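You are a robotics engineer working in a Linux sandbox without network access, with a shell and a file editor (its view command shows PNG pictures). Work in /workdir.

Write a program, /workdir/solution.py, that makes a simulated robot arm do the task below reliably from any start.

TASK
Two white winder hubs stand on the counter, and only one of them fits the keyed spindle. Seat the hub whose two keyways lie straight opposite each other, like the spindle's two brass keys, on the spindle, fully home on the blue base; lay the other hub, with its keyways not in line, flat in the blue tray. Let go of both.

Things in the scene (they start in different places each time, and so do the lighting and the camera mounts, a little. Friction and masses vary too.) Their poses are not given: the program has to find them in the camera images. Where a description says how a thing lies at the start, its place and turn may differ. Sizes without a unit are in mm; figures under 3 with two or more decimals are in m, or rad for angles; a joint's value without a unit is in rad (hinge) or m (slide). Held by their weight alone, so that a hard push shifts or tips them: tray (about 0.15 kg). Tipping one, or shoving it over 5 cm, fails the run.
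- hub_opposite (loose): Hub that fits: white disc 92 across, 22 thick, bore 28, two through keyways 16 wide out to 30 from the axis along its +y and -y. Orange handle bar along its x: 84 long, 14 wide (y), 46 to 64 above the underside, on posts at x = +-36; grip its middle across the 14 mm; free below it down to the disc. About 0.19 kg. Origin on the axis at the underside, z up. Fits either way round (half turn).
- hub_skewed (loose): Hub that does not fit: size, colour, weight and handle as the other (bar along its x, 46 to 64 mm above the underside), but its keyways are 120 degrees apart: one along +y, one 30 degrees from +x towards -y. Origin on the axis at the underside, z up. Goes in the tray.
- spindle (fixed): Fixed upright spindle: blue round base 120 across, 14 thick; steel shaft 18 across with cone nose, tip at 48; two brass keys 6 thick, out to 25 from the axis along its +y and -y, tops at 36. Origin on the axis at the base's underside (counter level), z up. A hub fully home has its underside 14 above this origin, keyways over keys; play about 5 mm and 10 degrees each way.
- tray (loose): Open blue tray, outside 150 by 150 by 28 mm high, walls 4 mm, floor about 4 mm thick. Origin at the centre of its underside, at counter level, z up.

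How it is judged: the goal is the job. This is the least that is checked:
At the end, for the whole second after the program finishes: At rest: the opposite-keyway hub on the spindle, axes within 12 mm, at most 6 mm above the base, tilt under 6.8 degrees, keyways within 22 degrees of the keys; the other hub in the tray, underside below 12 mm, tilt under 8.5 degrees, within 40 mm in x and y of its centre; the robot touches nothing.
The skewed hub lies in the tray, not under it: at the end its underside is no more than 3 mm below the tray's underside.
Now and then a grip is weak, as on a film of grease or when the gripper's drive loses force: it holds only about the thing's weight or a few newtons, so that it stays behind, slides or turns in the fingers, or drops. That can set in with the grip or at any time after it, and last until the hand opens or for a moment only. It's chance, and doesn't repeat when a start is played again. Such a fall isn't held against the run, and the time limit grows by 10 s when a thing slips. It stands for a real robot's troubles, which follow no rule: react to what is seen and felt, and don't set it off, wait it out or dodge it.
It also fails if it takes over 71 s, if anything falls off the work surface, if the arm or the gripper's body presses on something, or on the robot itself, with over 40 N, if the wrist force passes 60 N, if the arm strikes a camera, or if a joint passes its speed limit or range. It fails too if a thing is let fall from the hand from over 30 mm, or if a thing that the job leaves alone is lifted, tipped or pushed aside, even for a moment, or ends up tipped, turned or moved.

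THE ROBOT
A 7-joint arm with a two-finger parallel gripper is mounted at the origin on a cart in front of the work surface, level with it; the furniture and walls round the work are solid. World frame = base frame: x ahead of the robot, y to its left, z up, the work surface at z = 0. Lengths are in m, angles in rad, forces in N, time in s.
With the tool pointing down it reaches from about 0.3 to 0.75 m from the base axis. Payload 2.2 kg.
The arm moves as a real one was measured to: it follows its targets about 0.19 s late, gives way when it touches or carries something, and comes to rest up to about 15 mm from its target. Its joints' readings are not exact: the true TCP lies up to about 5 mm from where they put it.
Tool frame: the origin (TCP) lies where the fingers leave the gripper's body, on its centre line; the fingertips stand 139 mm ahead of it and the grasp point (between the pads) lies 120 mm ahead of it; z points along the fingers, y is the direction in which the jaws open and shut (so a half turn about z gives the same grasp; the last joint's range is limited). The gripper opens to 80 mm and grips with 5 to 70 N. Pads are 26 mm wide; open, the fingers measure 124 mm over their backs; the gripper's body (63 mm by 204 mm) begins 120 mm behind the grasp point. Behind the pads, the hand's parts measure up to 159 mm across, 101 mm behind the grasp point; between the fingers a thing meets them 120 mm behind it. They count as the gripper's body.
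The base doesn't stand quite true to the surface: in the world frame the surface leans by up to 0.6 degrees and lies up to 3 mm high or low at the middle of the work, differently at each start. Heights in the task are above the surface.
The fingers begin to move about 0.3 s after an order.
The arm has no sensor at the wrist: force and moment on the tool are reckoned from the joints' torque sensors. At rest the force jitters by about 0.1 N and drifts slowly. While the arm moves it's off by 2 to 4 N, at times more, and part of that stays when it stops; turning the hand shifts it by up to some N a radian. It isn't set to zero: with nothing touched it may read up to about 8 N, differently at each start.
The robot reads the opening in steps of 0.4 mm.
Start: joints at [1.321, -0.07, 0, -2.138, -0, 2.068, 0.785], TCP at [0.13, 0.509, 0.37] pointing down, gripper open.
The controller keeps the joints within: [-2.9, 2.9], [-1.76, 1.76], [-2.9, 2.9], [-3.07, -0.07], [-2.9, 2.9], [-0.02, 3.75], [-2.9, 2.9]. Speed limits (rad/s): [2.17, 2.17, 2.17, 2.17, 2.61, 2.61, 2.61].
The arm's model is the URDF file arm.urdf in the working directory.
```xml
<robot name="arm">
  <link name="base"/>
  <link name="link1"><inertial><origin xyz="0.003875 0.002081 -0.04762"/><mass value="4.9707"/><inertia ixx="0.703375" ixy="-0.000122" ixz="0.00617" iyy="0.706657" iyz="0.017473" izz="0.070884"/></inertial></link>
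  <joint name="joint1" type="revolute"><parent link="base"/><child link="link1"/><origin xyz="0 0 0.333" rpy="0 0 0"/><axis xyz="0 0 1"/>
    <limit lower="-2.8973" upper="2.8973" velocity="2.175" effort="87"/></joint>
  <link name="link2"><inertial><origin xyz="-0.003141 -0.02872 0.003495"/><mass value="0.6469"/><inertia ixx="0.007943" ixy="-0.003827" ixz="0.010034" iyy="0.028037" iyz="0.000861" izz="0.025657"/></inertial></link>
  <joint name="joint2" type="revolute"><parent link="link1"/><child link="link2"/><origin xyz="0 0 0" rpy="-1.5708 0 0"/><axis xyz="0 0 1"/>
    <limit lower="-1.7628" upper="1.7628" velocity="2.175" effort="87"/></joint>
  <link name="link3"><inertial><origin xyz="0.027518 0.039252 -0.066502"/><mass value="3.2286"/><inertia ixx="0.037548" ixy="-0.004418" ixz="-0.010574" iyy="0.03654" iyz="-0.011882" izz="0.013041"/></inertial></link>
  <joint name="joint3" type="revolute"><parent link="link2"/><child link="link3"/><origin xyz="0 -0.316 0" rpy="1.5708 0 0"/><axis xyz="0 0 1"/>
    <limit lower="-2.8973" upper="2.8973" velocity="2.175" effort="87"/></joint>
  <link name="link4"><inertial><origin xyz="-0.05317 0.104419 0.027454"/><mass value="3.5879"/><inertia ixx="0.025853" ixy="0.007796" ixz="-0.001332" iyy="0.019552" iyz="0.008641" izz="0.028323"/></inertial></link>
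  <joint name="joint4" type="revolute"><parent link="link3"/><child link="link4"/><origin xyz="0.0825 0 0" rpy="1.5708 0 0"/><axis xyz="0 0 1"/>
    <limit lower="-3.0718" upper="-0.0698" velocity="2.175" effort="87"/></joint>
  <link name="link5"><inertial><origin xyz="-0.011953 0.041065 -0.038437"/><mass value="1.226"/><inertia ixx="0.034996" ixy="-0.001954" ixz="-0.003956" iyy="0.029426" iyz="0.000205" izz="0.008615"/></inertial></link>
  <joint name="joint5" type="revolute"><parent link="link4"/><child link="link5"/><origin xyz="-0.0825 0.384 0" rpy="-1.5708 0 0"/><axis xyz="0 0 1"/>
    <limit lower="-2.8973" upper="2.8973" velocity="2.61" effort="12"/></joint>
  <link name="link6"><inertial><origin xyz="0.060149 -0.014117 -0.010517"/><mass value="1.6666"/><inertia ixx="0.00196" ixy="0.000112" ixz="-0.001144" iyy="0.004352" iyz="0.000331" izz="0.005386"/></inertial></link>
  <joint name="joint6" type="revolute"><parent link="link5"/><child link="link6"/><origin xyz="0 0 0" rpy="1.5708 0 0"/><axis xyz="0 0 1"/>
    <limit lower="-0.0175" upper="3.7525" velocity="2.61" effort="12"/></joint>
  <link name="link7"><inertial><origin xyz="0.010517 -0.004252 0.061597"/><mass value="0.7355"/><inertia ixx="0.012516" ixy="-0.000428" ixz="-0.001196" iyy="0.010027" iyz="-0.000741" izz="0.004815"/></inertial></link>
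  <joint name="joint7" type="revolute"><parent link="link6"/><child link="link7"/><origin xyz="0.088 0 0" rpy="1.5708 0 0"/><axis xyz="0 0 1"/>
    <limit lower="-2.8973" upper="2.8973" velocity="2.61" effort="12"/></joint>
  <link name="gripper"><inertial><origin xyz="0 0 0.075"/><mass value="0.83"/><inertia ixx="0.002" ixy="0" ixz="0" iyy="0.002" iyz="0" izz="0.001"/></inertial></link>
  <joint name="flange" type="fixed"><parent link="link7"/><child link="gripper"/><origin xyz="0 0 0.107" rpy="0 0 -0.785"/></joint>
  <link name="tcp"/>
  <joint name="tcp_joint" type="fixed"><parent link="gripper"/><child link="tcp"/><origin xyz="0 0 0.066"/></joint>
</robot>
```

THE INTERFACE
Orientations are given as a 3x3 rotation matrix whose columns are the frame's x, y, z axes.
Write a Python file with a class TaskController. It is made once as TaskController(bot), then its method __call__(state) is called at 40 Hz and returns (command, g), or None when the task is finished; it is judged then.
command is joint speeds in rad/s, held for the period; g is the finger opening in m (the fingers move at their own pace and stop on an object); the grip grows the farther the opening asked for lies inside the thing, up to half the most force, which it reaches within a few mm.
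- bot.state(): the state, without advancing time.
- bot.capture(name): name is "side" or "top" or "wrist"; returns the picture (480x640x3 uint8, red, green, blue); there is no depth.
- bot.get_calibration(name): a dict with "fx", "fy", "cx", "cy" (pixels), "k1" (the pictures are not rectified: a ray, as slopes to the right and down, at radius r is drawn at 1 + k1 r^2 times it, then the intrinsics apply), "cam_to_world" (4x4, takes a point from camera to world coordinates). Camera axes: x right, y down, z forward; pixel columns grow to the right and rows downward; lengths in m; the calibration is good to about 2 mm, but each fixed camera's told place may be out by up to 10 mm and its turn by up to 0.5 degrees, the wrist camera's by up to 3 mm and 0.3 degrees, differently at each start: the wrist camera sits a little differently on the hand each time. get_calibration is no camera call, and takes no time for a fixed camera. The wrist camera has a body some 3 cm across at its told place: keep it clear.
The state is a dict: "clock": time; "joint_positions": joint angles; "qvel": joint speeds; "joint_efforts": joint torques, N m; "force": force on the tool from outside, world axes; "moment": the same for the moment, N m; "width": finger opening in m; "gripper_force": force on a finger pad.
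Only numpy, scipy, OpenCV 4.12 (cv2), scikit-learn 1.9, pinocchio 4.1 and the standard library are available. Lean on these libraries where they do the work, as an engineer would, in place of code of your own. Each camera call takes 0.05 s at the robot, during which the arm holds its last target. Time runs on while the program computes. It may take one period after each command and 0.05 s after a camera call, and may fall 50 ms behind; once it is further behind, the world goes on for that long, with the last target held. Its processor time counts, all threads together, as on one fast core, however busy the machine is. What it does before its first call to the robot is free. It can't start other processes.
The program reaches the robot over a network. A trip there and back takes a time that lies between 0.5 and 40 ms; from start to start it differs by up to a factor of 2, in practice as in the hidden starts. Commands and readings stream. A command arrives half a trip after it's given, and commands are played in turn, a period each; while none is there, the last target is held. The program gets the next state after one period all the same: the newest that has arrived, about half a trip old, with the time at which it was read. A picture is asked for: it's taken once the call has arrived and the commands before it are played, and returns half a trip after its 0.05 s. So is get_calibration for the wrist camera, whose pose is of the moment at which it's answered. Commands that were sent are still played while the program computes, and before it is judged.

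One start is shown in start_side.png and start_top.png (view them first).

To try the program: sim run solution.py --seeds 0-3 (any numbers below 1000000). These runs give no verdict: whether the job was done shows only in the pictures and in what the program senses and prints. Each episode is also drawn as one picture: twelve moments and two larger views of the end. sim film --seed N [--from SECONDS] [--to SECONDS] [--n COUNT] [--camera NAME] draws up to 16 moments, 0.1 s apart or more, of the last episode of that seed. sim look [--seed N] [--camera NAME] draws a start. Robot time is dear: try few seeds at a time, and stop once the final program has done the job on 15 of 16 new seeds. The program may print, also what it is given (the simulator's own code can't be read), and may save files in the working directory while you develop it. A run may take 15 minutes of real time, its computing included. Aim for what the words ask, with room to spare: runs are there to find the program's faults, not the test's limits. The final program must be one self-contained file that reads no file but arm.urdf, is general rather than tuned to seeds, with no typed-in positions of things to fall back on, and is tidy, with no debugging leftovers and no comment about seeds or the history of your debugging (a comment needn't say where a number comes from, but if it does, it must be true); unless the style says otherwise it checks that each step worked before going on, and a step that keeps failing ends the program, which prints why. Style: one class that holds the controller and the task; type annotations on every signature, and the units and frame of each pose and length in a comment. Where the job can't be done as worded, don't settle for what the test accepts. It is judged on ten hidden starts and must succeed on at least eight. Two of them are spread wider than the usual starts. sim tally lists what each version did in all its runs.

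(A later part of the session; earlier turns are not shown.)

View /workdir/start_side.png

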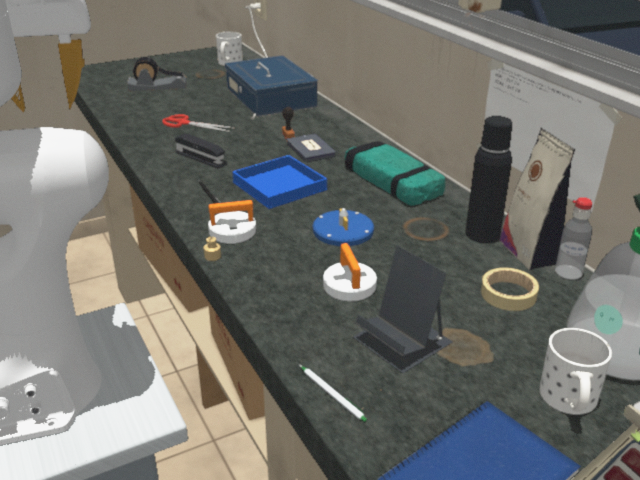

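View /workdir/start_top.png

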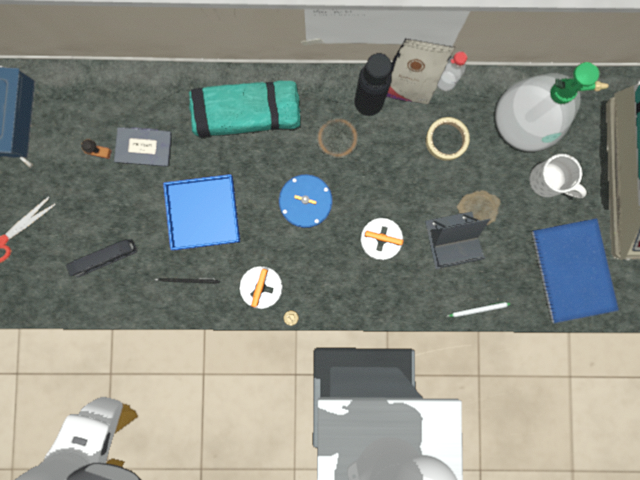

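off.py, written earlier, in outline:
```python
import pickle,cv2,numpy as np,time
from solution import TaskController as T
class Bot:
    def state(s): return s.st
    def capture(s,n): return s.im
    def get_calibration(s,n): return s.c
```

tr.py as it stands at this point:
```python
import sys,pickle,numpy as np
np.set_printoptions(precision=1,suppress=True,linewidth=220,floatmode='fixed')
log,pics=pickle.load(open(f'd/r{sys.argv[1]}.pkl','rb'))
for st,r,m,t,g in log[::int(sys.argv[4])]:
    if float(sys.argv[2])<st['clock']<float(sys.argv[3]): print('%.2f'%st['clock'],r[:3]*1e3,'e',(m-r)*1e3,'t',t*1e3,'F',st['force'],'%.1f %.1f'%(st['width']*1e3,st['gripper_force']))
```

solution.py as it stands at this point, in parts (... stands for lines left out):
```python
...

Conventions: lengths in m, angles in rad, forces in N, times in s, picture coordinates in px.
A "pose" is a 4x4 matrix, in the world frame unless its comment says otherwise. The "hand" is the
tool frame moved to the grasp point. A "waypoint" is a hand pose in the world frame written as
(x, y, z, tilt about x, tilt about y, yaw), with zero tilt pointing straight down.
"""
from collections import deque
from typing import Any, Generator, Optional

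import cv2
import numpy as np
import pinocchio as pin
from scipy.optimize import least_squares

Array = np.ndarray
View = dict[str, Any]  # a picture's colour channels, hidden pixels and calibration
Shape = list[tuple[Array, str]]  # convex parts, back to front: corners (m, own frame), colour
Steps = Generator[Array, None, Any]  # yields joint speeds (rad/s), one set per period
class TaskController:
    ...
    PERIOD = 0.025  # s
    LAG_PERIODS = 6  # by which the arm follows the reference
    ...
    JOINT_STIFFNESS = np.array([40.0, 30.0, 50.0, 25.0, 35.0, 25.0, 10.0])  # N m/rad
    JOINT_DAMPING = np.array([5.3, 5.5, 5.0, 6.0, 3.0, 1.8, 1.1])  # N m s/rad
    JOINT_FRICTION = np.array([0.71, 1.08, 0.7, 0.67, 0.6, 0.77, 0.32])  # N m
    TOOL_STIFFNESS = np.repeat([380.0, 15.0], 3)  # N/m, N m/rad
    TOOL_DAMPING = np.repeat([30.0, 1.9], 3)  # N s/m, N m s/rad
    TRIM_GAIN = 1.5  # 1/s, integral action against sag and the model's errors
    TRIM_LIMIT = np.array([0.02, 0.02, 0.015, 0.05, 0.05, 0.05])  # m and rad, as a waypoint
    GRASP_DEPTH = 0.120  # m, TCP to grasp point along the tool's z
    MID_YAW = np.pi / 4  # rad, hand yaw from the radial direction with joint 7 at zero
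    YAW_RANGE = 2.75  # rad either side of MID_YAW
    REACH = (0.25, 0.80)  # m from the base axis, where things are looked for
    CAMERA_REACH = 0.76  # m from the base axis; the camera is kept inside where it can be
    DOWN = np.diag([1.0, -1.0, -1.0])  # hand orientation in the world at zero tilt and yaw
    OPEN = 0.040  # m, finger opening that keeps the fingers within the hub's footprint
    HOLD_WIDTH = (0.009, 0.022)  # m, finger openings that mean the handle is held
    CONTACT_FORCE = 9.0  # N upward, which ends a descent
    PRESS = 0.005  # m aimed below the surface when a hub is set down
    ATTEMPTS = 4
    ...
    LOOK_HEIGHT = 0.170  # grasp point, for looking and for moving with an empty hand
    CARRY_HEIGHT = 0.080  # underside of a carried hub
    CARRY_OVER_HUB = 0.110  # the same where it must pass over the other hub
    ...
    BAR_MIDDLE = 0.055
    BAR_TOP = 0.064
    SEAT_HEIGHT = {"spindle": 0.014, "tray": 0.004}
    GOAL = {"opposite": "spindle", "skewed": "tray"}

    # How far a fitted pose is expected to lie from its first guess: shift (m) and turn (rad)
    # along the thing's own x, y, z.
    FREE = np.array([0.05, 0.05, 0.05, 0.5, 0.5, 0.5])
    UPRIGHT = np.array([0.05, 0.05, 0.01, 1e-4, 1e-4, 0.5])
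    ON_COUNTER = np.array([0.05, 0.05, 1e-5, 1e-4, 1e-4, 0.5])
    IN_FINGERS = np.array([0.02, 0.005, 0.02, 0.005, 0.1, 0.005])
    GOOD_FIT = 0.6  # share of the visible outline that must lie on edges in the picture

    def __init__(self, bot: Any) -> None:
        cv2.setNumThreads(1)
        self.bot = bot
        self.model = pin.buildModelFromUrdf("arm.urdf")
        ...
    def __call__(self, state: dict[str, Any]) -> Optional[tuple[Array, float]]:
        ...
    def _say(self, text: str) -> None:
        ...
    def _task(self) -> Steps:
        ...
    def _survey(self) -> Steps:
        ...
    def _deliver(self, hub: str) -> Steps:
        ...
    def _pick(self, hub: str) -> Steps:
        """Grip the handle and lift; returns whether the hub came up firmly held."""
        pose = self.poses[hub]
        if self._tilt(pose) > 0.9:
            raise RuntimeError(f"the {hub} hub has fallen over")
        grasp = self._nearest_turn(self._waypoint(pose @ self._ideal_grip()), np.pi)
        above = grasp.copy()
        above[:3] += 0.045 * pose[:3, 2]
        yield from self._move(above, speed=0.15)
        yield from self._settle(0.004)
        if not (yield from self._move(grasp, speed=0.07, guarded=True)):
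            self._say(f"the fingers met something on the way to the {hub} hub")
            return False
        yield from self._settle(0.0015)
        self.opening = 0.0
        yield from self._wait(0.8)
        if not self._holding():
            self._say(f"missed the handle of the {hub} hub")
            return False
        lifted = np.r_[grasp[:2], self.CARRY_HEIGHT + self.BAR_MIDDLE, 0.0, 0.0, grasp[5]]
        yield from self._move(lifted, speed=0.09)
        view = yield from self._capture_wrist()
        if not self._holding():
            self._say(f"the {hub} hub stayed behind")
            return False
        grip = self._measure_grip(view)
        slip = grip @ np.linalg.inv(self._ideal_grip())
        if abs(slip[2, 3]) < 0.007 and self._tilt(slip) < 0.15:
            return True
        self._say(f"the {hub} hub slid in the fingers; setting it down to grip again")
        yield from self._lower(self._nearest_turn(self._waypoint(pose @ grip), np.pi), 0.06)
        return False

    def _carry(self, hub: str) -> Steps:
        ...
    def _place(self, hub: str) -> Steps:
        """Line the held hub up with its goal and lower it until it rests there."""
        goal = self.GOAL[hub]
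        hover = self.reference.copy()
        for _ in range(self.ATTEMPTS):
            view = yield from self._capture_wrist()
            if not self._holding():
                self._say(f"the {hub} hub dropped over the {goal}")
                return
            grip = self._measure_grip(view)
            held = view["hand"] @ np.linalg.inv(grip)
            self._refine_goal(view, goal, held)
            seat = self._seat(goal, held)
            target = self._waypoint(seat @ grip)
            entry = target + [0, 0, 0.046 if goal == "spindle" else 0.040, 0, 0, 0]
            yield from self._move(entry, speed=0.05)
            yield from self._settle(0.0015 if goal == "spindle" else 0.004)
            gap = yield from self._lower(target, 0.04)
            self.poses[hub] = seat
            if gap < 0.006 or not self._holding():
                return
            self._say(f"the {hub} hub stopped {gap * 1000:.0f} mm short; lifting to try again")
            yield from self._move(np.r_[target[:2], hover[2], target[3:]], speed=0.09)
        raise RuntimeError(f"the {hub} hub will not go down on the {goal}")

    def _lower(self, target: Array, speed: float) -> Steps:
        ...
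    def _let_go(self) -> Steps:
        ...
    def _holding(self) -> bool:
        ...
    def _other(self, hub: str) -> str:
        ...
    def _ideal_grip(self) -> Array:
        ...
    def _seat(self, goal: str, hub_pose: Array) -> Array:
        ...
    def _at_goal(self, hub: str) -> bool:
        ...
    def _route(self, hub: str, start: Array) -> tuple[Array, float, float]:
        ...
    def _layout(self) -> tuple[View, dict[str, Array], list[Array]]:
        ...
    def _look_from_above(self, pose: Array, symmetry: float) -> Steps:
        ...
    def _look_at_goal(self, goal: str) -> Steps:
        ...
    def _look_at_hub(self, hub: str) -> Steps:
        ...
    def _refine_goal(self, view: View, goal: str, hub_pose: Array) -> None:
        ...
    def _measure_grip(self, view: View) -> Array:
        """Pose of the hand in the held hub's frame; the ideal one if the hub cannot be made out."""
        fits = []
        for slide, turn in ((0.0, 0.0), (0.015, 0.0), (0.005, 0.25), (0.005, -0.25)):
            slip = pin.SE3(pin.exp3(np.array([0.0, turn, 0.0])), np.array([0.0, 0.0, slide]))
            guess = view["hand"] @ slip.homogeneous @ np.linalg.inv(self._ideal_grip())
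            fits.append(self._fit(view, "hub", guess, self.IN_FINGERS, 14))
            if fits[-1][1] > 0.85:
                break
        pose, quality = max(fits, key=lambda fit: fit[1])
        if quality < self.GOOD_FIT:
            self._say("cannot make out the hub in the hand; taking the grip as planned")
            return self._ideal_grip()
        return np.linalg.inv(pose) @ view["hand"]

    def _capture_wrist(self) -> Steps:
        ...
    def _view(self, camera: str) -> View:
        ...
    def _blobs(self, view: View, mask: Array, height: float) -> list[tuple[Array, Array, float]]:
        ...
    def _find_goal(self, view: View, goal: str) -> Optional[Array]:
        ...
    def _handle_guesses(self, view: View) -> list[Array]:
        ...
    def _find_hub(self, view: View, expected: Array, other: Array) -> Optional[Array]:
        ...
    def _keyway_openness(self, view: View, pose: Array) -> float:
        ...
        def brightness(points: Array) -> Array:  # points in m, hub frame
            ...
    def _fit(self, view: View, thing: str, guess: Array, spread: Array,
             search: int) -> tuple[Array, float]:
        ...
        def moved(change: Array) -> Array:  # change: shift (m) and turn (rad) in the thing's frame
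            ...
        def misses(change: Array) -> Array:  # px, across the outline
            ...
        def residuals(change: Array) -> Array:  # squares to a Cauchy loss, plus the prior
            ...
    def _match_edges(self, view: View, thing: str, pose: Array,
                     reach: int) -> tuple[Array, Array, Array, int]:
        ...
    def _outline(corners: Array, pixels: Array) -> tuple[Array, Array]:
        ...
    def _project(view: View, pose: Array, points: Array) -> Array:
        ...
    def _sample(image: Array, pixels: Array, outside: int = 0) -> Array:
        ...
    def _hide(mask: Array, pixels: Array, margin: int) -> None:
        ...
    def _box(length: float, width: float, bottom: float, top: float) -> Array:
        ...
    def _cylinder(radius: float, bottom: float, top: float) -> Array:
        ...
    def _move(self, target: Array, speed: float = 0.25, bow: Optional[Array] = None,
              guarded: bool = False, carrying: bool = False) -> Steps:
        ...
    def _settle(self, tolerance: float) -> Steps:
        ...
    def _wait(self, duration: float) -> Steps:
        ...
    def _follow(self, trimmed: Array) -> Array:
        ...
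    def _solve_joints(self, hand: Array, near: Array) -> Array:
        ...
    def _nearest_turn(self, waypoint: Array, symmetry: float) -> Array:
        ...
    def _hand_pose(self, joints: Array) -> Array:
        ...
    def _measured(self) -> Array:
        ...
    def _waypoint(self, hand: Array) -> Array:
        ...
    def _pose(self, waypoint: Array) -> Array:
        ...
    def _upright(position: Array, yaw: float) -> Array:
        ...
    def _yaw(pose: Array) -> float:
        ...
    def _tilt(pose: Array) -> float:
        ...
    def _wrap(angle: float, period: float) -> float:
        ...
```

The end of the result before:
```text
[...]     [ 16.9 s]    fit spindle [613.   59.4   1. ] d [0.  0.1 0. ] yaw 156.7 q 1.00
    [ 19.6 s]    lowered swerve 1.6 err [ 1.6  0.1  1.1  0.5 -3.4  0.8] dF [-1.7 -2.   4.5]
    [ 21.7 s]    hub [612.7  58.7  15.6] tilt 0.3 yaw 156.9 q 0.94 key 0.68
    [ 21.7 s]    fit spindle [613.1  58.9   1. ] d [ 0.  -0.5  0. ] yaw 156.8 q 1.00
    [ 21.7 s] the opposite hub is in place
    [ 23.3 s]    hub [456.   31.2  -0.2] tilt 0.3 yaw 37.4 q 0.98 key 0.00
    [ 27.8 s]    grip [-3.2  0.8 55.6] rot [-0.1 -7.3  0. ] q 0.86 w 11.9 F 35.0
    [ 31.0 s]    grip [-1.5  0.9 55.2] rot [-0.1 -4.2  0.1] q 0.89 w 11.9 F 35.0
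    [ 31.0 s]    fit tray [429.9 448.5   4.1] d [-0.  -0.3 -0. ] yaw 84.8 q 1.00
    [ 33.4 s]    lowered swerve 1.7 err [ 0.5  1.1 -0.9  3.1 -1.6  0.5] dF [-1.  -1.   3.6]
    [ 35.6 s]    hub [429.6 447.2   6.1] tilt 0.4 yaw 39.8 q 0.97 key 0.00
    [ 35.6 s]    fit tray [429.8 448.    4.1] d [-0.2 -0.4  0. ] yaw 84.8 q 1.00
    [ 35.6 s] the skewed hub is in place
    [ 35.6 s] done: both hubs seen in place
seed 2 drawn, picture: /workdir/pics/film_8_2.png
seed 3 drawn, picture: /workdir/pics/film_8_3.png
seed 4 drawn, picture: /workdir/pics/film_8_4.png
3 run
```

```bash
cd /workdir; cat > inh.py <<'E'
import sys,pickle,cv2,numpy as np,glob,pinocchio as pin
from off import c,b,draw
np.set_printoptions(precision=1,suppress=True)
out=[]
for tag in sys.argv[1:]:
  log,pics=pickle.load(open(f'd/r{tag}.pkl','rb'))
  for n,t,im,cam,K,D,w,fits in pics:
    if n!='wrist' or w>.02: continue
    st=[l[0] for l in log if l[0]['clock']==t][0]
    c.mount=np.linalg.inv(c._hand_pose(np.array(st['joint_positions'])))@cam
    b.im=im; b.c=dict(fx=K[0,0],fy=K[1,1],cx=K[0,2],cy=K[1,2],k1=D[0],cam_to_world=cam); c.state['width']=w
    gen=c._capture_wrist()
    try:
        while 1: next(gen)
    except StopIteration as e: v=e.value
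    g=c._measure_grip(v); sl=g@np.linalg.inv(c._ideal_grip()); p=v['hand']@np.linalg.inv(g)
    print(tag,round(t,1),g[:3,3]*1e3,np.degrees(pin.log3(sl[:3,:3])),round(c._fit(v,'hub',p,c.IN_FINGERS,4)[1],2))
    I=cv2.resize(im[...,::-1],None,fx=3,fy=3,interpolation=cv2.INTER_CUBIC); draw(c,v,I,'hub',p)
    cv2.drawContours(I,[x*3 for x in cv2.findContours(v['hidden'],0,1)[0]],-1,(0,0,255),1); out.append(I[520:1250,660:1160])
cv2.imwrite('m.png',np.vstack([np.hstack(out[:4]),np.hstack(out[4:8])]))
E
python3 inh.py 42631577 40648405 40282953 42086849; python3 tr.py 42631577 11 14.8 6
```

View /workdir/m.png

```text
42631577 14.7 [-3.9  0.7 57.7] [-0.  -4.6  0. ] 0.9
42631577 16.9 [-3.7  0.9 57.6] [-0.  -4.2  0.1] 0.89
42631577 27.8 [-3.2  0.8 55.5] [-0.  -7.3  0. ] 0.86
42631577 31.0 [-1.5  0.9 55.2] [-0.1 -4.2  0.1] 0.89
40648405 13.3 [ 1.7  1.1 57.8] [-0.  -1.   0.1] 0.93
40648405 15.3 [ 1.7  1.  57.9] [-0.1 -0.9  0.2] 0.93
40648405 26.2 [ 2.2  1.4 58.5] [-0.1 -0.7  0.1] 0.95
40648405 28.0 [ 2.2  1.3 57.8] [-0.  -0.5  0.1] 0.95
40282953 12.6 [ 1.5  1.7 58.2] [ 0. -2.  0.] 0.82
40282953 14.3 [ 1.5  1.5 57.6] [ 0.  -2.1  0.1] 0.93
40282953 25.2 [-0.2  1.5 57.4] [-0.3 -2.7  0.1] 0.81
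40282953 27.1 [ 0.3  1.8 56.7] [-0.3 -2.   0.2] 0.89
42086849 13.2 [-0.4  1.8 57.8] [-0.2 -2.1  0.1] 0.9
42086849 15.0 [-0.4  1.7 57.2] [-0.2 -1.7  0.1] 0.91
42086849 26.0 [-2.3  1.6 56.8] [-0.1 -1.5  0. ] 0.91
42086849 27.9 [-2.5  1.5 57.2] [-0.1 -1.3 -0. ] 0.91
11.03 [536.2 198.8 101.2] e [ 1.5  0.8 -4.5 -2.1 -0.9  1.0] t [ 0.8  0.5  6.0  3.9 -4.0 -2.1] F [-3.3 -1.8 -0.5] 39.9 0.0
11.18 [536.2 198.8 101.2] e [ 2.9  0.7  3.4  0.8 -7.6 -0.8] t [ 0.2  0.4  5.9  3.9 -2.8 -2.1] F [-4.0 -0.6 -0.7] 39.9 0.0
11.33 [536.2 198.8 101.2] e [ 2.7  0.6  5.1  1.2 -8.7 -0.8] t [-0.4  0.2  4.8  3.7 -0.8 -1.9] F [-4.8 -0.5 -0.5] 39.9 0.0
11.48 [536.2 198.8 101.2] e [ 0.8 -0.1  3.1 -0.4 -4.5 -0.8] t [-0.8  0.2  3.9  3.6  0.6 -1.7] F [-4.7  0.4 -1.1] 39.9 0.0
11.63 [536.2 198.8 101.2] e [ 0.1 -0.3  1.5 -1.2 -1.7 -0.7] t [-0.9  0.2  3.4  3.8  1.3 -1.5] F [-3.5  0.1 -2.0] 39.9 0.0
11.78 [536.1 198.9  97.0] e [-0.3 -0.4  4.8 -1.6 -0.2 -0.7] t [-0.8  0.3  3.4  4.1  1.4 -1.4] F [-2.6 -0.1 -1.6] 39.9 0.0
11.93 [536.0 198.9  80.4] e [-0.0 -0.4 18.5 -1.0 -0.7 -0.8] t [-0.8  0.4  3.4  4.5  1.4 -1.2] F [-2.5 -0.8 -0.2] 39.9 0.0
12.08 [535.8 199.0  62.4] e [-0.4 -0.6 22.2 -0.0 -2.5 -0.7] t [-0.7  0.5  3.4  4.5  1.9 -1.0] F [-2.2 -2.0 -1.9] 39.9 0.0
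12.23 [535.8 199.0  56.3] e [-1.4 -1.1  7.5 -1.7  1.5 -0.9] t [-0.4  0.7  3.4  4.7  2.0 -0.8] F [-4.2  0.0 -2.4] 39.9 0.0
12.38 [535.8 199.0  56.2] e [-2.0 -1.3 -4.5 -3.5  6.3 -1.0] t [-0.0  1.0  3.9  5.3  1.0 -0.6] F [-4.0  0.6  0.3] 39.9 0.0
12.53 [535.8 199.0  56.2] e [-0.5 -0.8 -2.9 -2.3  2.8 -1.0] t [ 0.3  1.2  4.8  6.0 -0.2 -0.4] F [-3.4 -0.1 -1.6] 39.9 0.0
12.68 [535.8 199.0  56.2] e [ 1.5 -0.0  1.3  0.3 -4.2 -0.9] t [ 0.2  1.3  5.0  6.2 -0.1 -0.3] F [-3.8 -0.9 -0.2] 39.9 0.0
12.83 [535.8 199.0  56.2] e [ 2.1  0.2  2.6  1.1 -6.1 -0.9] t [ 0.2  1.3  5.0  6.2 -0.1 -0.3] F [-3.5 -1.8 -1.2] 39.9 0.0
12.98 [535.8 199.0  56.2] e [ 2.1  0.2  2.5  1.1 -6.1 -0.9] t [ 0.2  1.3  5.0  6.2 -0.1 -0.3] F [-3.8 -1.7 -0.8] 39.2 0.0
13.13 [535.8 199.0  56.2] e [ 2.1  0.2  2.5  1.1 -6.1 -0.9] t [ 0.2  1.3  5.0  6.2 -0.1 -0.3] F [-4.0 -1.6 -0.9] 26.9 0.0
13.28 [535.8 199.0  56.2] e [ 1.9  0.1  2.5  1.0 -5.4 -0.9] t [ 0.2  1.3  5.0  6.2 -0.1 -0.3] F [-3.2 -1.3 -0.8] 11.9 23.9
13.43 [535.8 199.0  56.2] e [ 1.9  0.1  2.5  1.0 -5.4 -1.0] t [ 0.2  1.3  5.0  6.2 -0.1 -0.3] F [-3.4 -1.7 -0.2] 11.9 35.0
13.58 [535.8 199.0  59.2] e [ 1.9  0.1 -0.6  1.1 -5.1 -1.0] t [-0.2  1.2  4.4  6.0  1.1 -0.0] F [-3.3 -1.7 -0.1] 11.9 35.0
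13.73 [535.8 199.0  73.9] e [  1.0  -0.2 -14.6   0.7  -0.7  -0.9] t [-0.5  1.2  4.4  5.8  2.1  0.2] F [-2.6 -1.3 -3.7] 11.9 35.0
13.88 [535.8 199.0  97.7] e [ -0.6  -0.7 -29.1  -0.3   7.3  -0.8] t [-0.5  1.4  4.4  6.0  1.7  0.4] F [-4.9 -0.5 -5.2] 11.9 35.0
14.03 [535.8 199.0 120.6] e [  0.7   0.3 -27.6   1.5   8.1   0.0] t [-0.5  1.4  4.4  6.1  0.4  0.5] F [-4.1 -2.6 -2.1] 11.9 35.0
14.18 [535.8 199.0 133.2] e [  1.6   1.5 -12.0   4.9   2.5   0.5] t [-0.9  1.2  4.4  5.5 -0.4  0.4] F [-2.6  0.1 -3.2] 11.9 35.0
14.33 [535.8 199.0 135.0] e [ 0.4  1.4  3.3  7.2 -3.0 -0.1] t [-1.0  0.9  4.2  4.3 -0.1  0.3] F [-4.5 -1.4 -1.5] 11.9 35.0
14.48 [535.8 199.0 135.0] e [-0.1  1.2  4.1  7.1 -2.7 -0.5] t [-1.0  0.9  4.2  4.3 -0.1  0.3] F [-2.9  0.5 -2.7] 11.9 35.0
14.63 [535.8 199.0 135.0] e [-1.6  0.7 -0.7  4.2  5.0 -0.6] t [-1.0  0.9  4.2  4.3 -0.1  0.3] F [-3.2 -0.3 -1.7] 11.9 35.0
```

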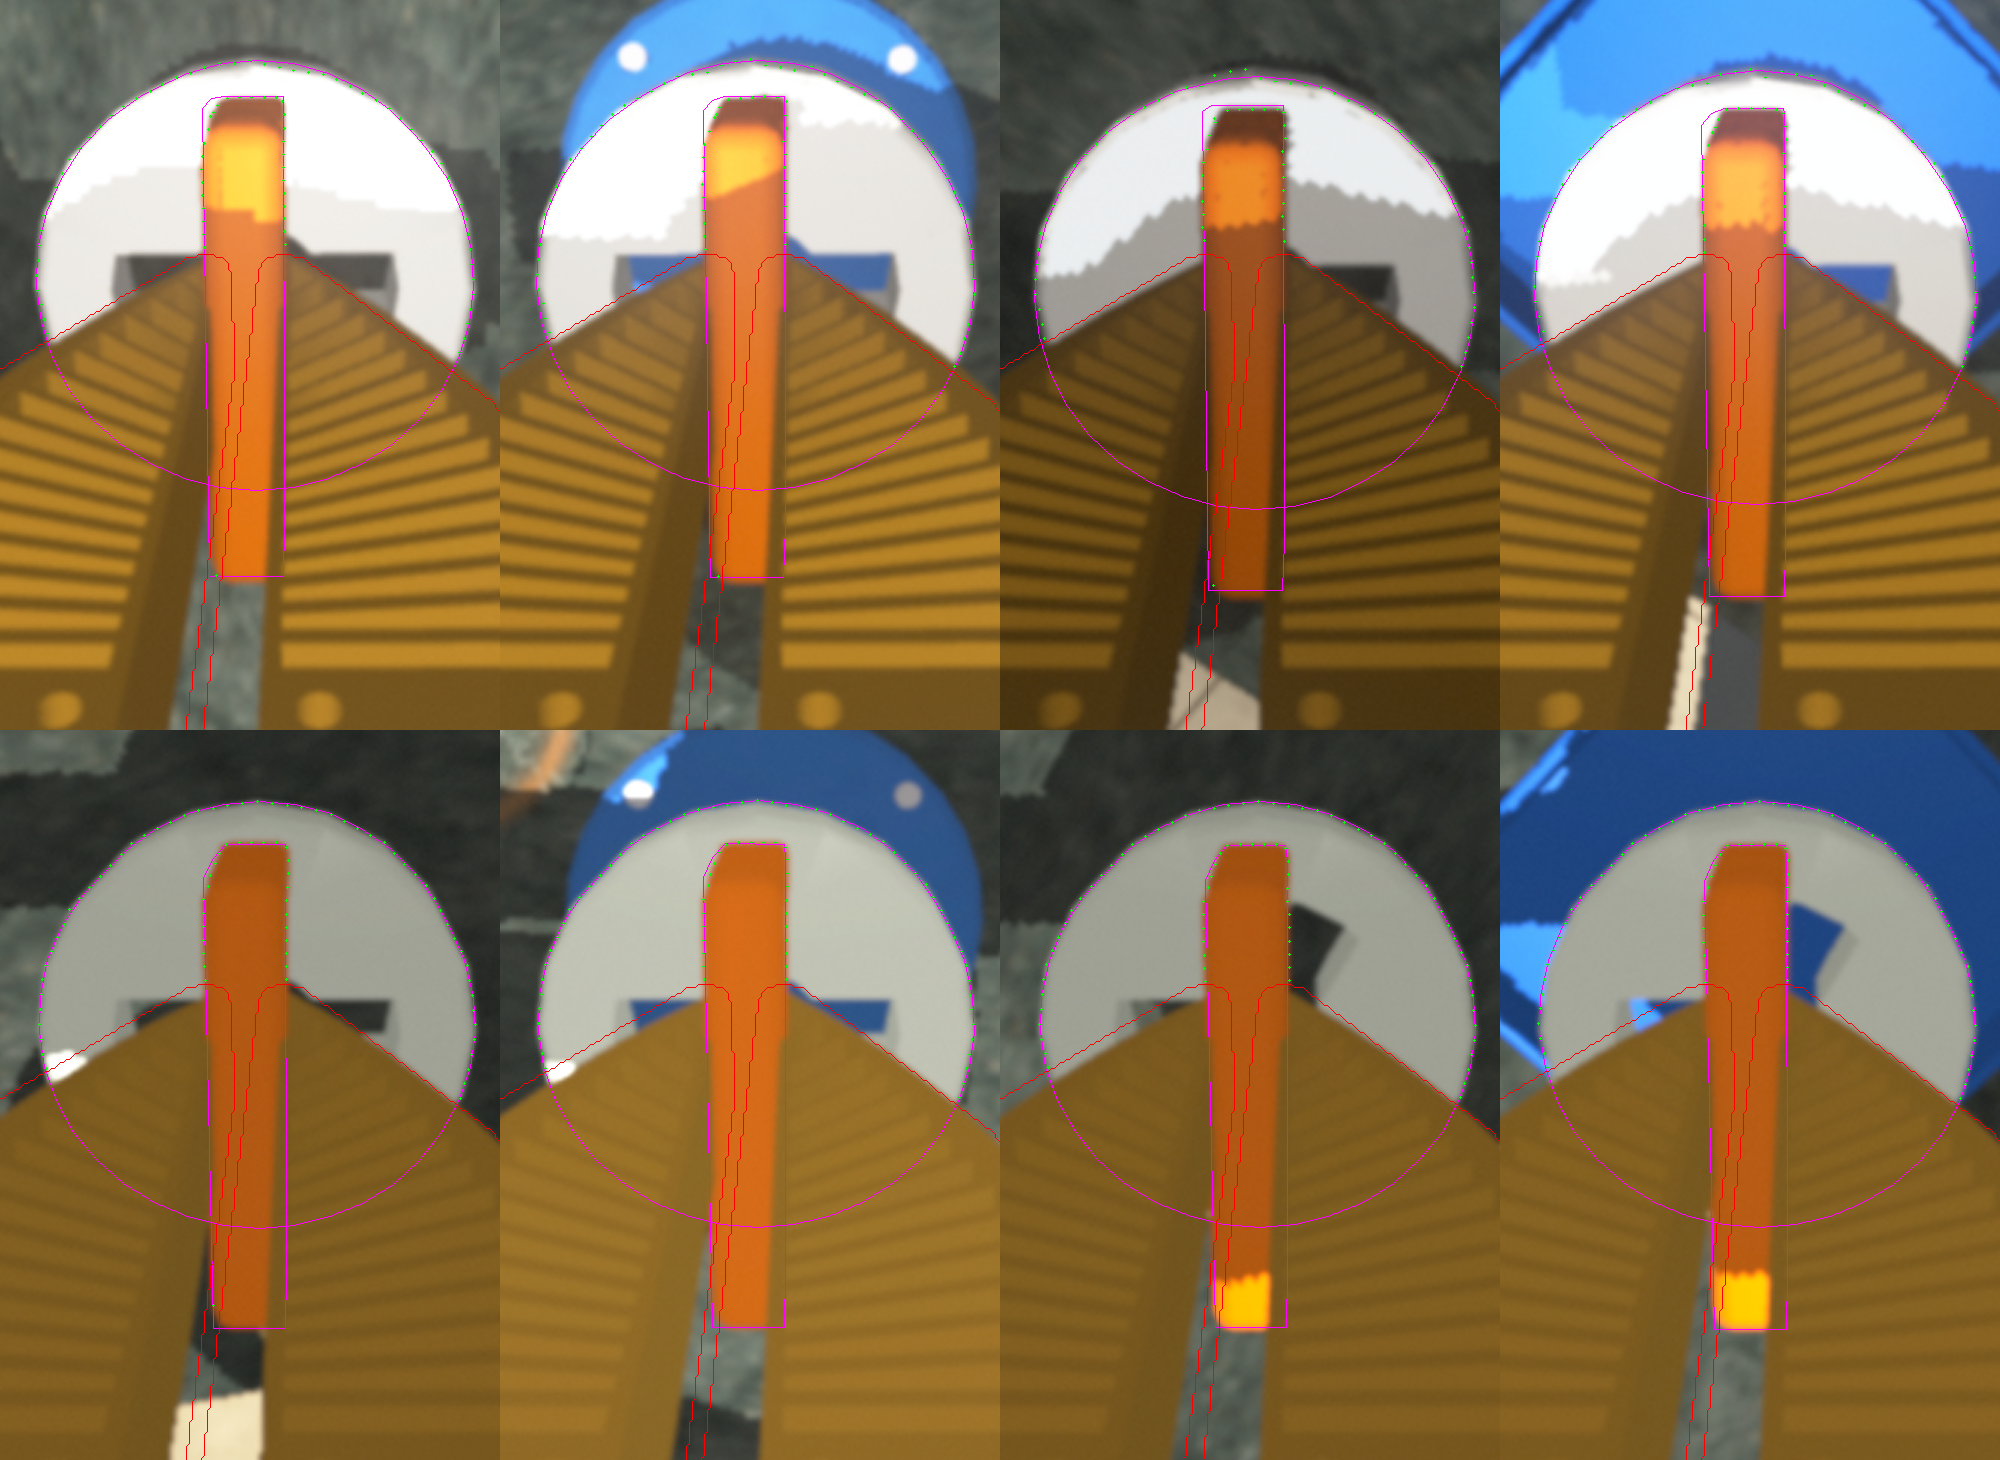

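```bash
cd /workdir; python3 - <<'E'
s=open('solution.py').read()
s=s.replace("0.02, 0.005, 0.02, 0.005, 0.1, 0.005","0.02, 0.005, 0.02, 0.005, 0.008, 0.005")
s=s.replace('''        for slide, turn in ((0.0, 0.0), (0.015, 0.0), (0.005, 0.25), (0.005, -0.25)):
''','''        # The picture tells little about small turns in the fingers, so turns are tried in steps.
        for turn, slide in product((0.0, 0.12, -0.12, 0.25, -0.25, 0.4, -0.4), (0.0, 0.015)):
''').replace('''self.IN_FINGERS, 14))
            if fits[-1][1] > 0.85:''','''self.IN_FINGERS, 14))
            if fits[-1][1] > 0.75:''').replace("from typing import","from itertools import product\nfrom typing import")
s=s.replace("abs(slip[2, 3]) < 0.007","abs(slip[2, 3]) < 0.008").replace("gap < 0.006","gap < 0.009").replace("calm == 4","calm == 6").replace("self._move(grasp, speed=0.07","self._move(grasp, speed=0.05").replace("self._move(above, speed=0.15)\n        yield from self._settle(0.004)","self._move(above, speed=0.10)\n        yield from self._wait(0.2)")
open('solution.py','w').write(s)
E
python3 inh.py 42631577 40648405 40282953 42086849; cat solution.py hooks.py > dev.py; sim run dev.py --seeds 20-25 | grep -v "fit \|drawn"
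```

```text
42631577 14.7 [-5.6  0.7 57.7] [ 0.  -6.7 -0. ] 0.85
42631577 16.9 [-5.6  0.8 57.6] [ 0.  -6.6  0.1] 0.85
42631577 27.8 [-2.8  0.8 55.8] [-0.  -6.7  0. ] 0.85
42631577 31.0 [ 1.5  1.  55.6] [-0.2 -0.3  0.1] 0.78
40648405 13.3 [ 2.4  1.1 57.7] [-0.  -0.2  0.1] 0.95
40648405 15.3 [ 2.4  1.1 58. ] [-0.1 -0.2  0.1] 0.95
40648405 26.2 [ 2.6  1.4 58.5] [-0.1 -0.2  0.1] 0.95
40648405 28.0 [ 2.5  1.3 57.8] [-0.  -0.1  0.1] 0.96
40282953 12.6 [ 2.9  1.7 58.2] [-0.  -0.3  0.1] 0.82
40282953 14.3 [ 2.9  1.5 57.6] [-0.  -0.2  0.2] 0.91
40282953 25.2 [ 1.7  1.5 57.7] [-0.2 -0.3  0.2] 0.84
40282953 27.1 [ 1.6  1.8 57. ] [-0.3 -0.3  0.2] 0.91
42086849 13.2 [ 1.   1.9 57.9] [-0.2 -0.3  0.2] 0.89
42086849 15.0 [ 0.8  1.7 57.3] [-0.2 -0.3  0.1] 0.92
42086849 26.0 [-1.3  1.6 57. ] [-0.1 -0.2  0.1] 0.91
42086849 27.9 [-1.6  1.5 57.3] [-0.1 -0.2  0. ] 0.9
seed 20: ran (32.77 s, 0.24 s of it while the program computed)
  peaks (forces smoothed over 0.04 s; joint_speed as a share of its limit): {'wrist_N': 9.9, 'joint_speed': 0.7}
  printed:
    tag 41615729
    [  5.7 s]    hub [470.2 151.6   2. ] tilt 0.2 yaw 133.3 q 0.99 key 0.00
    [  7.4 s]    hub [445.6 -17.8   3.4] tilt 0.8 yaw 6.0 q 0.99 key 1.00
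    [  8.1 s]    hub [445.5 -18.    2.9] tilt 0.6 yaw 6.0 q 0.99 key 1.00
    [ 12.3 s]    grip [ 0.4  1.2 56. ] rot [ 0.1 -0.2 -0. ] q 0.83 w 11.9 F 35.0
    [ 13.9 s]    grip [ 0.3  1.2 55.6] rot [ 0.1 -0.2 -0. ] q 0.87 w 11.9 F 35.0
    [ 16.5 s]    lowered swerve 1.5 err [ 1.4 -0.4  2.1 -0.7 -3.   1.3] dF [0.6 0.3 2.1]
    [ 18.6 s]    hub [588.1   5.   19.4] tilt 0.6 yaw -178.6 q 0.94 key 0.65
    [ 18.6 s] the opposite hub is in place
    [ 20.2 s]    hub [470.3 151.2   2.8] tilt 0.7 yaw 133.3 q 0.98 key 0.00
    [ 24.3 s]    grip [ 1.1  1.5 56.6] rot [ 0.  -0.2  0. ] q 0.91 w 11.9 F 35.0
    [ 26.7 s]    grip [ 1.   1.5 56.4] rot [-0.  -0.2 -0. ] q 0.92 w 11.9 F 35.0
    [ 29.1 s]    lowered swerve 1.0 err [ 0.5  0.3 -2.1  1.2 -0.4  0.2] dF [-0.4 -1.6  2.7]
    [ 31.4 s]    hub [496.  448.    6.9] tilt 0.6 yaw 143.4 q 0.97 key 0.00
    [ 31.4 s] the skewed hub is in place
    [ 31.4 s] done: both hubs seen in place
seed 21: ran (33.52 s, 0.42 s of it while the program computed)
  peaks (forces smoothed over 0.04 s; joint_speed as a share of its limit): {'wrist_N': 7.12, 'joint_speed': 0.7}
  printed:
    tag 42889536
    [  5.7 s]    hub [395.9 232.4   3. ] tilt 0.7 yaw 123.9 q 0.98 key 0.00
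    [  8.2 s]    hub [534.  -25.    3.9] tilt 0.8 yaw 28.4 q 0.97 key 1.00
    [  9.0 s]    hub [534.2 -25.    3.9] tilt 0.8 yaw 28.5 q 0.99 key 1.00
    [ 13.1 s]    grip [ 0.8  1.1 57.5] rot [-0.1 -0.2  0.1] q 0.79 w 11.9 F 35.0
    [ 14.8 s]    grip [-4.   1.1 55.3] rot [ 0.1 -6.8 -0. ] q 0.82 w 11.9 F 35.0
    [ 17.6 s]    lowered swerve 1.8 err [ 1.8  0.2  3.4  0.7 -4.9  1. ] dF [-1.3  1.4  4.5]
    [ 19.7 s]    hub [601.8 136.4  18.3] tilt 1.0 yaw 156.7 q 0.93 key 0.80
    [ 19.7 s] the opposite hub is in place
    [ 21.1 s]    hub [395.8 232.6   2.1] tilt 0.8 yaw 123.9 q 0.97 key 0.00
    [ 25.3 s]    grip [-3.   1.3 54.6] rot [ 0.  -6.7 -0. ] q 0.83 w 11.9 F 35.0
    [ 27.4 s]    grip [ 1.   1.4 54.4] rot [ 0.  -0.2  0. ] q 0.86 w 11.9 F 35.0
    [ 29.9 s]    lowered swerve 1.0 err [ 0.7  0.2 -2.1  1.2 -1.2  0.7] dF [0.7 0.6 2.9]
    [ 32.1 s]    hub [553.1 408.8   8.1] tilt 0.7 yaw 128.3 q 0.93 key 0.00
    [ 32.1 s] the skewed hub is in place
    [ 32.1 s] done: both hubs seen in place
seed 22: ran (34.22 s, 0.32 s of it while the program computed)
  peaks (forces smoothed over 0.04 s; joint_speed as a share of its limit): {'wrist_N': 8.82, 'joint_speed': 0.68}
  printed:
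    tag 42302520
    [  5.6 s]    hub [401.3 215.8  -1.1] tilt 0.1 yaw 6.2 q 0.97 key 1.00
    [  6.9 s]    hub [466.8   8.4  -1.7] tilt 0.5 yaw 162.1 q 0.98 key 0.00
    [  8.2 s]    hub [401.6 215.4  -1. ] tilt 0.3 yaw 6.1 q 0.97 key 1.00
    [ 12.5 s]    grip [ 2.   1.6 57.8] rot [ 0.  -0.2 -0.1] q 0.91 w 11.9 F 35.0
    [ 14.8 s]    grip [ 1.9  1.5 57.8] rot [ 0.1 -0.2 -0. ] q 0.90 w 11.9 F 35.0
    [ 17.5 s]    lowered swerve 1.0 err [ 1.  -0.1 -0.   0.1 -2.4  1.1] dF [-1.2  2.5  2. ]
    [ 19.6 s]    hub [641.6  44.2  13.6] tilt 0.3 yaw 9.1 q 0.95 key 0.98
    [ 19.6 s] the opposite hub is in place
    [ 20.9 s]    hub [467.    8.2  -1.7] tilt 0.6 yaw 162.2 q 0.98 key 0.00
    [ 25.1 s]    grip [ 1.3  1.5 56.9] rot [-0.1 -0.2  0. ] q 0.92 w 11.9 F 35.0
    [ 28.0 s]    grip [ 1.   1.5 56.4] rot [-0.  -0.2  0. ] q 0.91 w 11.9 F 35.0
    [ 30.6 s]    lowered swerve 1.1 err [ 0.6  0.  -2.7  0.4 -0.8  0.4] dF [2.4 0.8 0.2]
    [ 32.8 s]    hub [532.9 378.5   4.3] tilt 0.5 yaw 163.9 q 0.94 key 0.00
    [ 32.8 s] the skewed hub is in place
    [ 32.8 s] done: both hubs seen in place
seed 23: ran (32.3 s, 0.2 s of it while the program computed)
  peaks (forces smoothed over 0.04 s; joint_speed as a share of its limit): {'wrist_N': 10.13, 'joint_speed': 0.71}
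  printed:
    tag 39566185
    [  6.1 s]    hub [383.  292.5   4.5] tilt 0.1 yaw 111.3 q 0.98 key 1.00
    [  7.2 s]    hub [455.7 160.3   5. ] tilt 0.5 yaw 92.6 q 0.99 key 0.00
    [  8.0 s]    hub [455.6 160.5   5. ] tilt 0.5 yaw 92.5 q 0.98 key 0.00
    [ 12.1 s]    grip [ 0.6  1.6 56.5] rot [ 0.  -0.2  0.1] q 0.90 w 11.9 F 35.0
    [ 13.8 s]    grip [ 0.1  1.6 54.6] rot [-0.1 -0.1  0.1] q 0.92 w 11.9 F 35.0
    [ 16.2 s]    lowered swerve 1.2 err [ 0.8  0.1 -0.9 -0.2 -2.1  1.4] dF [-2.5 -0.6  2.4]
    [ 18.3 s]    hub [551.4 312.9  11.3] tilt 0.3 yaw 175.1 q 0.97 key 0.00
    [ 18.3 s] the skewed hub is in place
    [ 20.0 s]    hub [382.9 292.6   4.2] tilt 0.1 yaw 111.3 q 0.98 key 1.00
    [ 24.1 s]    grip [-0.2  1.5 57.1] rot [-0.  -0.2  0.1] q 0.90 w 11.9 F 35.0
    [ 26.5 s]    grip [-0.4  1.4 56.5] rot [-0.1 -0.2  0.2] q 0.94 w 11.9 F 35.0
    [ 28.8 s]    lowered swerve 1.2 err [ 1.1  0.5  0.5  1.5 -1.4  0.1] dF [-0.9  0.   3. ]
    [ 30.9 s]    hub [556.3  59.2  21.9] tilt 0.3 yaw 158.3 q 0.95 key 0.87
    [ 30.9 s] the opposite hub is in place
    [ 30.9 s] done: both hubs seen in place
seed 24: ran (33.33 s, 0.18 s of it while the program computed)
  peaks (forces smoothed over 0.04 s; joint_speed as a share of its limit): {'wrist_N': 7.86, 'joint_speed': 0.67}
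  printed:
    tag 40597297
    [  5.9 s]    hub [393.8 214.2  -1.2] tilt 0.3 yaw 96.5 q 0.99 key 0.00
    [  8.0 s]    hub [585.6 122.8   2.4] tilt 0.9 yaw 169.0 q 0.98 key 0.99
    [  8.8 s]    hub [585.5 122.9   2.1] tilt 1.0 yaw 169.0 q 0.99 key 0.98
    [ 13.0 s]    grip [ 1.6 -1.2 57. ] rot [-0.1 -0.3  0.1] q 0.77 w 11.9 F 35.0
    [ 14.5 s]    grip [ 1.6 -1.2 56.5] rot [-0.2 -0.4  0.1] q 0.88 w 11.9 F 35.0
    [ 17.2 s]    lowered swerve 1.4 err [ 0.6  0.3  0.7  0.8 -2.3 -0.3] dF [-0.1  2.4  2.9]
    [ 19.3 s]    hub [656.3 -17.1  15.7] tilt 1.0 yaw 1.4 q 0.95 key 0.78
    [ 19.3 s] the opposite hub is in place
    [ 21.0 s]    hub [393.8 214.3  -1.4] tilt 0.6 yaw 96.6 q 0.98 key 0.00
    [ 25.2 s]    grip [-1.4 -1.5 57.2] rot [-0.2 -0.3  0.2] q 0.90 w 11.9 F 35.0
    [ 27.3 s]    grip [-1.5 -1.5 56.7] rot [-0.3 -0.4  0.2] q 0.90 w 11.9 F 35.0
    [ 29.8 s]    lowered swerve 0.7 err [ 0.4  0.2 -3.4  0.2 -1.1 -0.9] dF [ 1.4 -0.3  2. ]
    [ 31.9 s]    hub [545.9 417.9   9. ] tilt 0.9 yaw 83.1 q 0.93 key 0.00
    [ 31.9 s] the skewed hub is in place
    [ 31.9 s] done: both hubs seen in place
seed 25: ran (32.82 s, 0.12 s of it while the program computed)
  peaks (forces smoothed over 0.04 s; joint_speed as a share of its limit): {'wrist_N': 10.36, 'joint_speed': 0.69}
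  printed:
    tag 40876637
    [  5.2 s]    hub [460.9 226.8   2.2] tilt 0.4 yaw 58.0 q 0.97 key 0.00
    [  7.2 s]    hub [464.3  34.9   2.5] tilt 1.0 yaw 128.2 q 0.98 key 1.00
    [  8.0 s]    hub [464.3  35.    2.5] tilt 0.8 yaw 128.3 q 0.98 key 1.00
    [ 12.2 s]    grip [-0.5 -0.9 57.1] rot [-0.1 -0.3  0.2] q 0.82 w 11.9 F 35.0
    [ 13.9 s]    grip [-0.7 -1.  56.6] rot [-0.1 -0.3  0.1] q 0.95 w 11.9 F 35.0
    [ 16.2 s]    lowered swerve 1.1 err [ 0.7 -0.1  4.  -1.  -1.9 -0.5] dF [-0.2 -0.   3.1]
    [ 18.3 s]    hub [648.8  52.3  17.5] tilt 0.5 yaw 173.5 q 0.95 key 0.78
    [ 18.3 s] the opposite hub is in place
    [ 21.1 s]    hub [460.8 226.6   2.1] tilt 0.3 yaw 57.7 q 0.98 key 0.00
    [ 25.2 s]    grip [-0.4 -0.8 57. ] rot [ 0.  -0.3  0.1] q 0.97 w 11.1 F 35.0
    [ 26.9 s]    grip [-0.6 -0.8 56.3] rot [ 0.  -0.3  0.1] q 0.96 w 11.1 F 35.0
    [ 29.3 s]    lowered swerve 1.6 err [ 1.1  0.1 -1.8 -0.2 -1.7  1.7] dF [-1.9 -0.2  3.3]
    [ 31.5 s]    hub [453.8 414.4   7.7] tilt 0.7 yaw 50.0 q 0.94 key 0.00
    [ 31.5 s] the skewed hub is in place
    [ 31.5 s] done: both hubs seen in place
6 run
```

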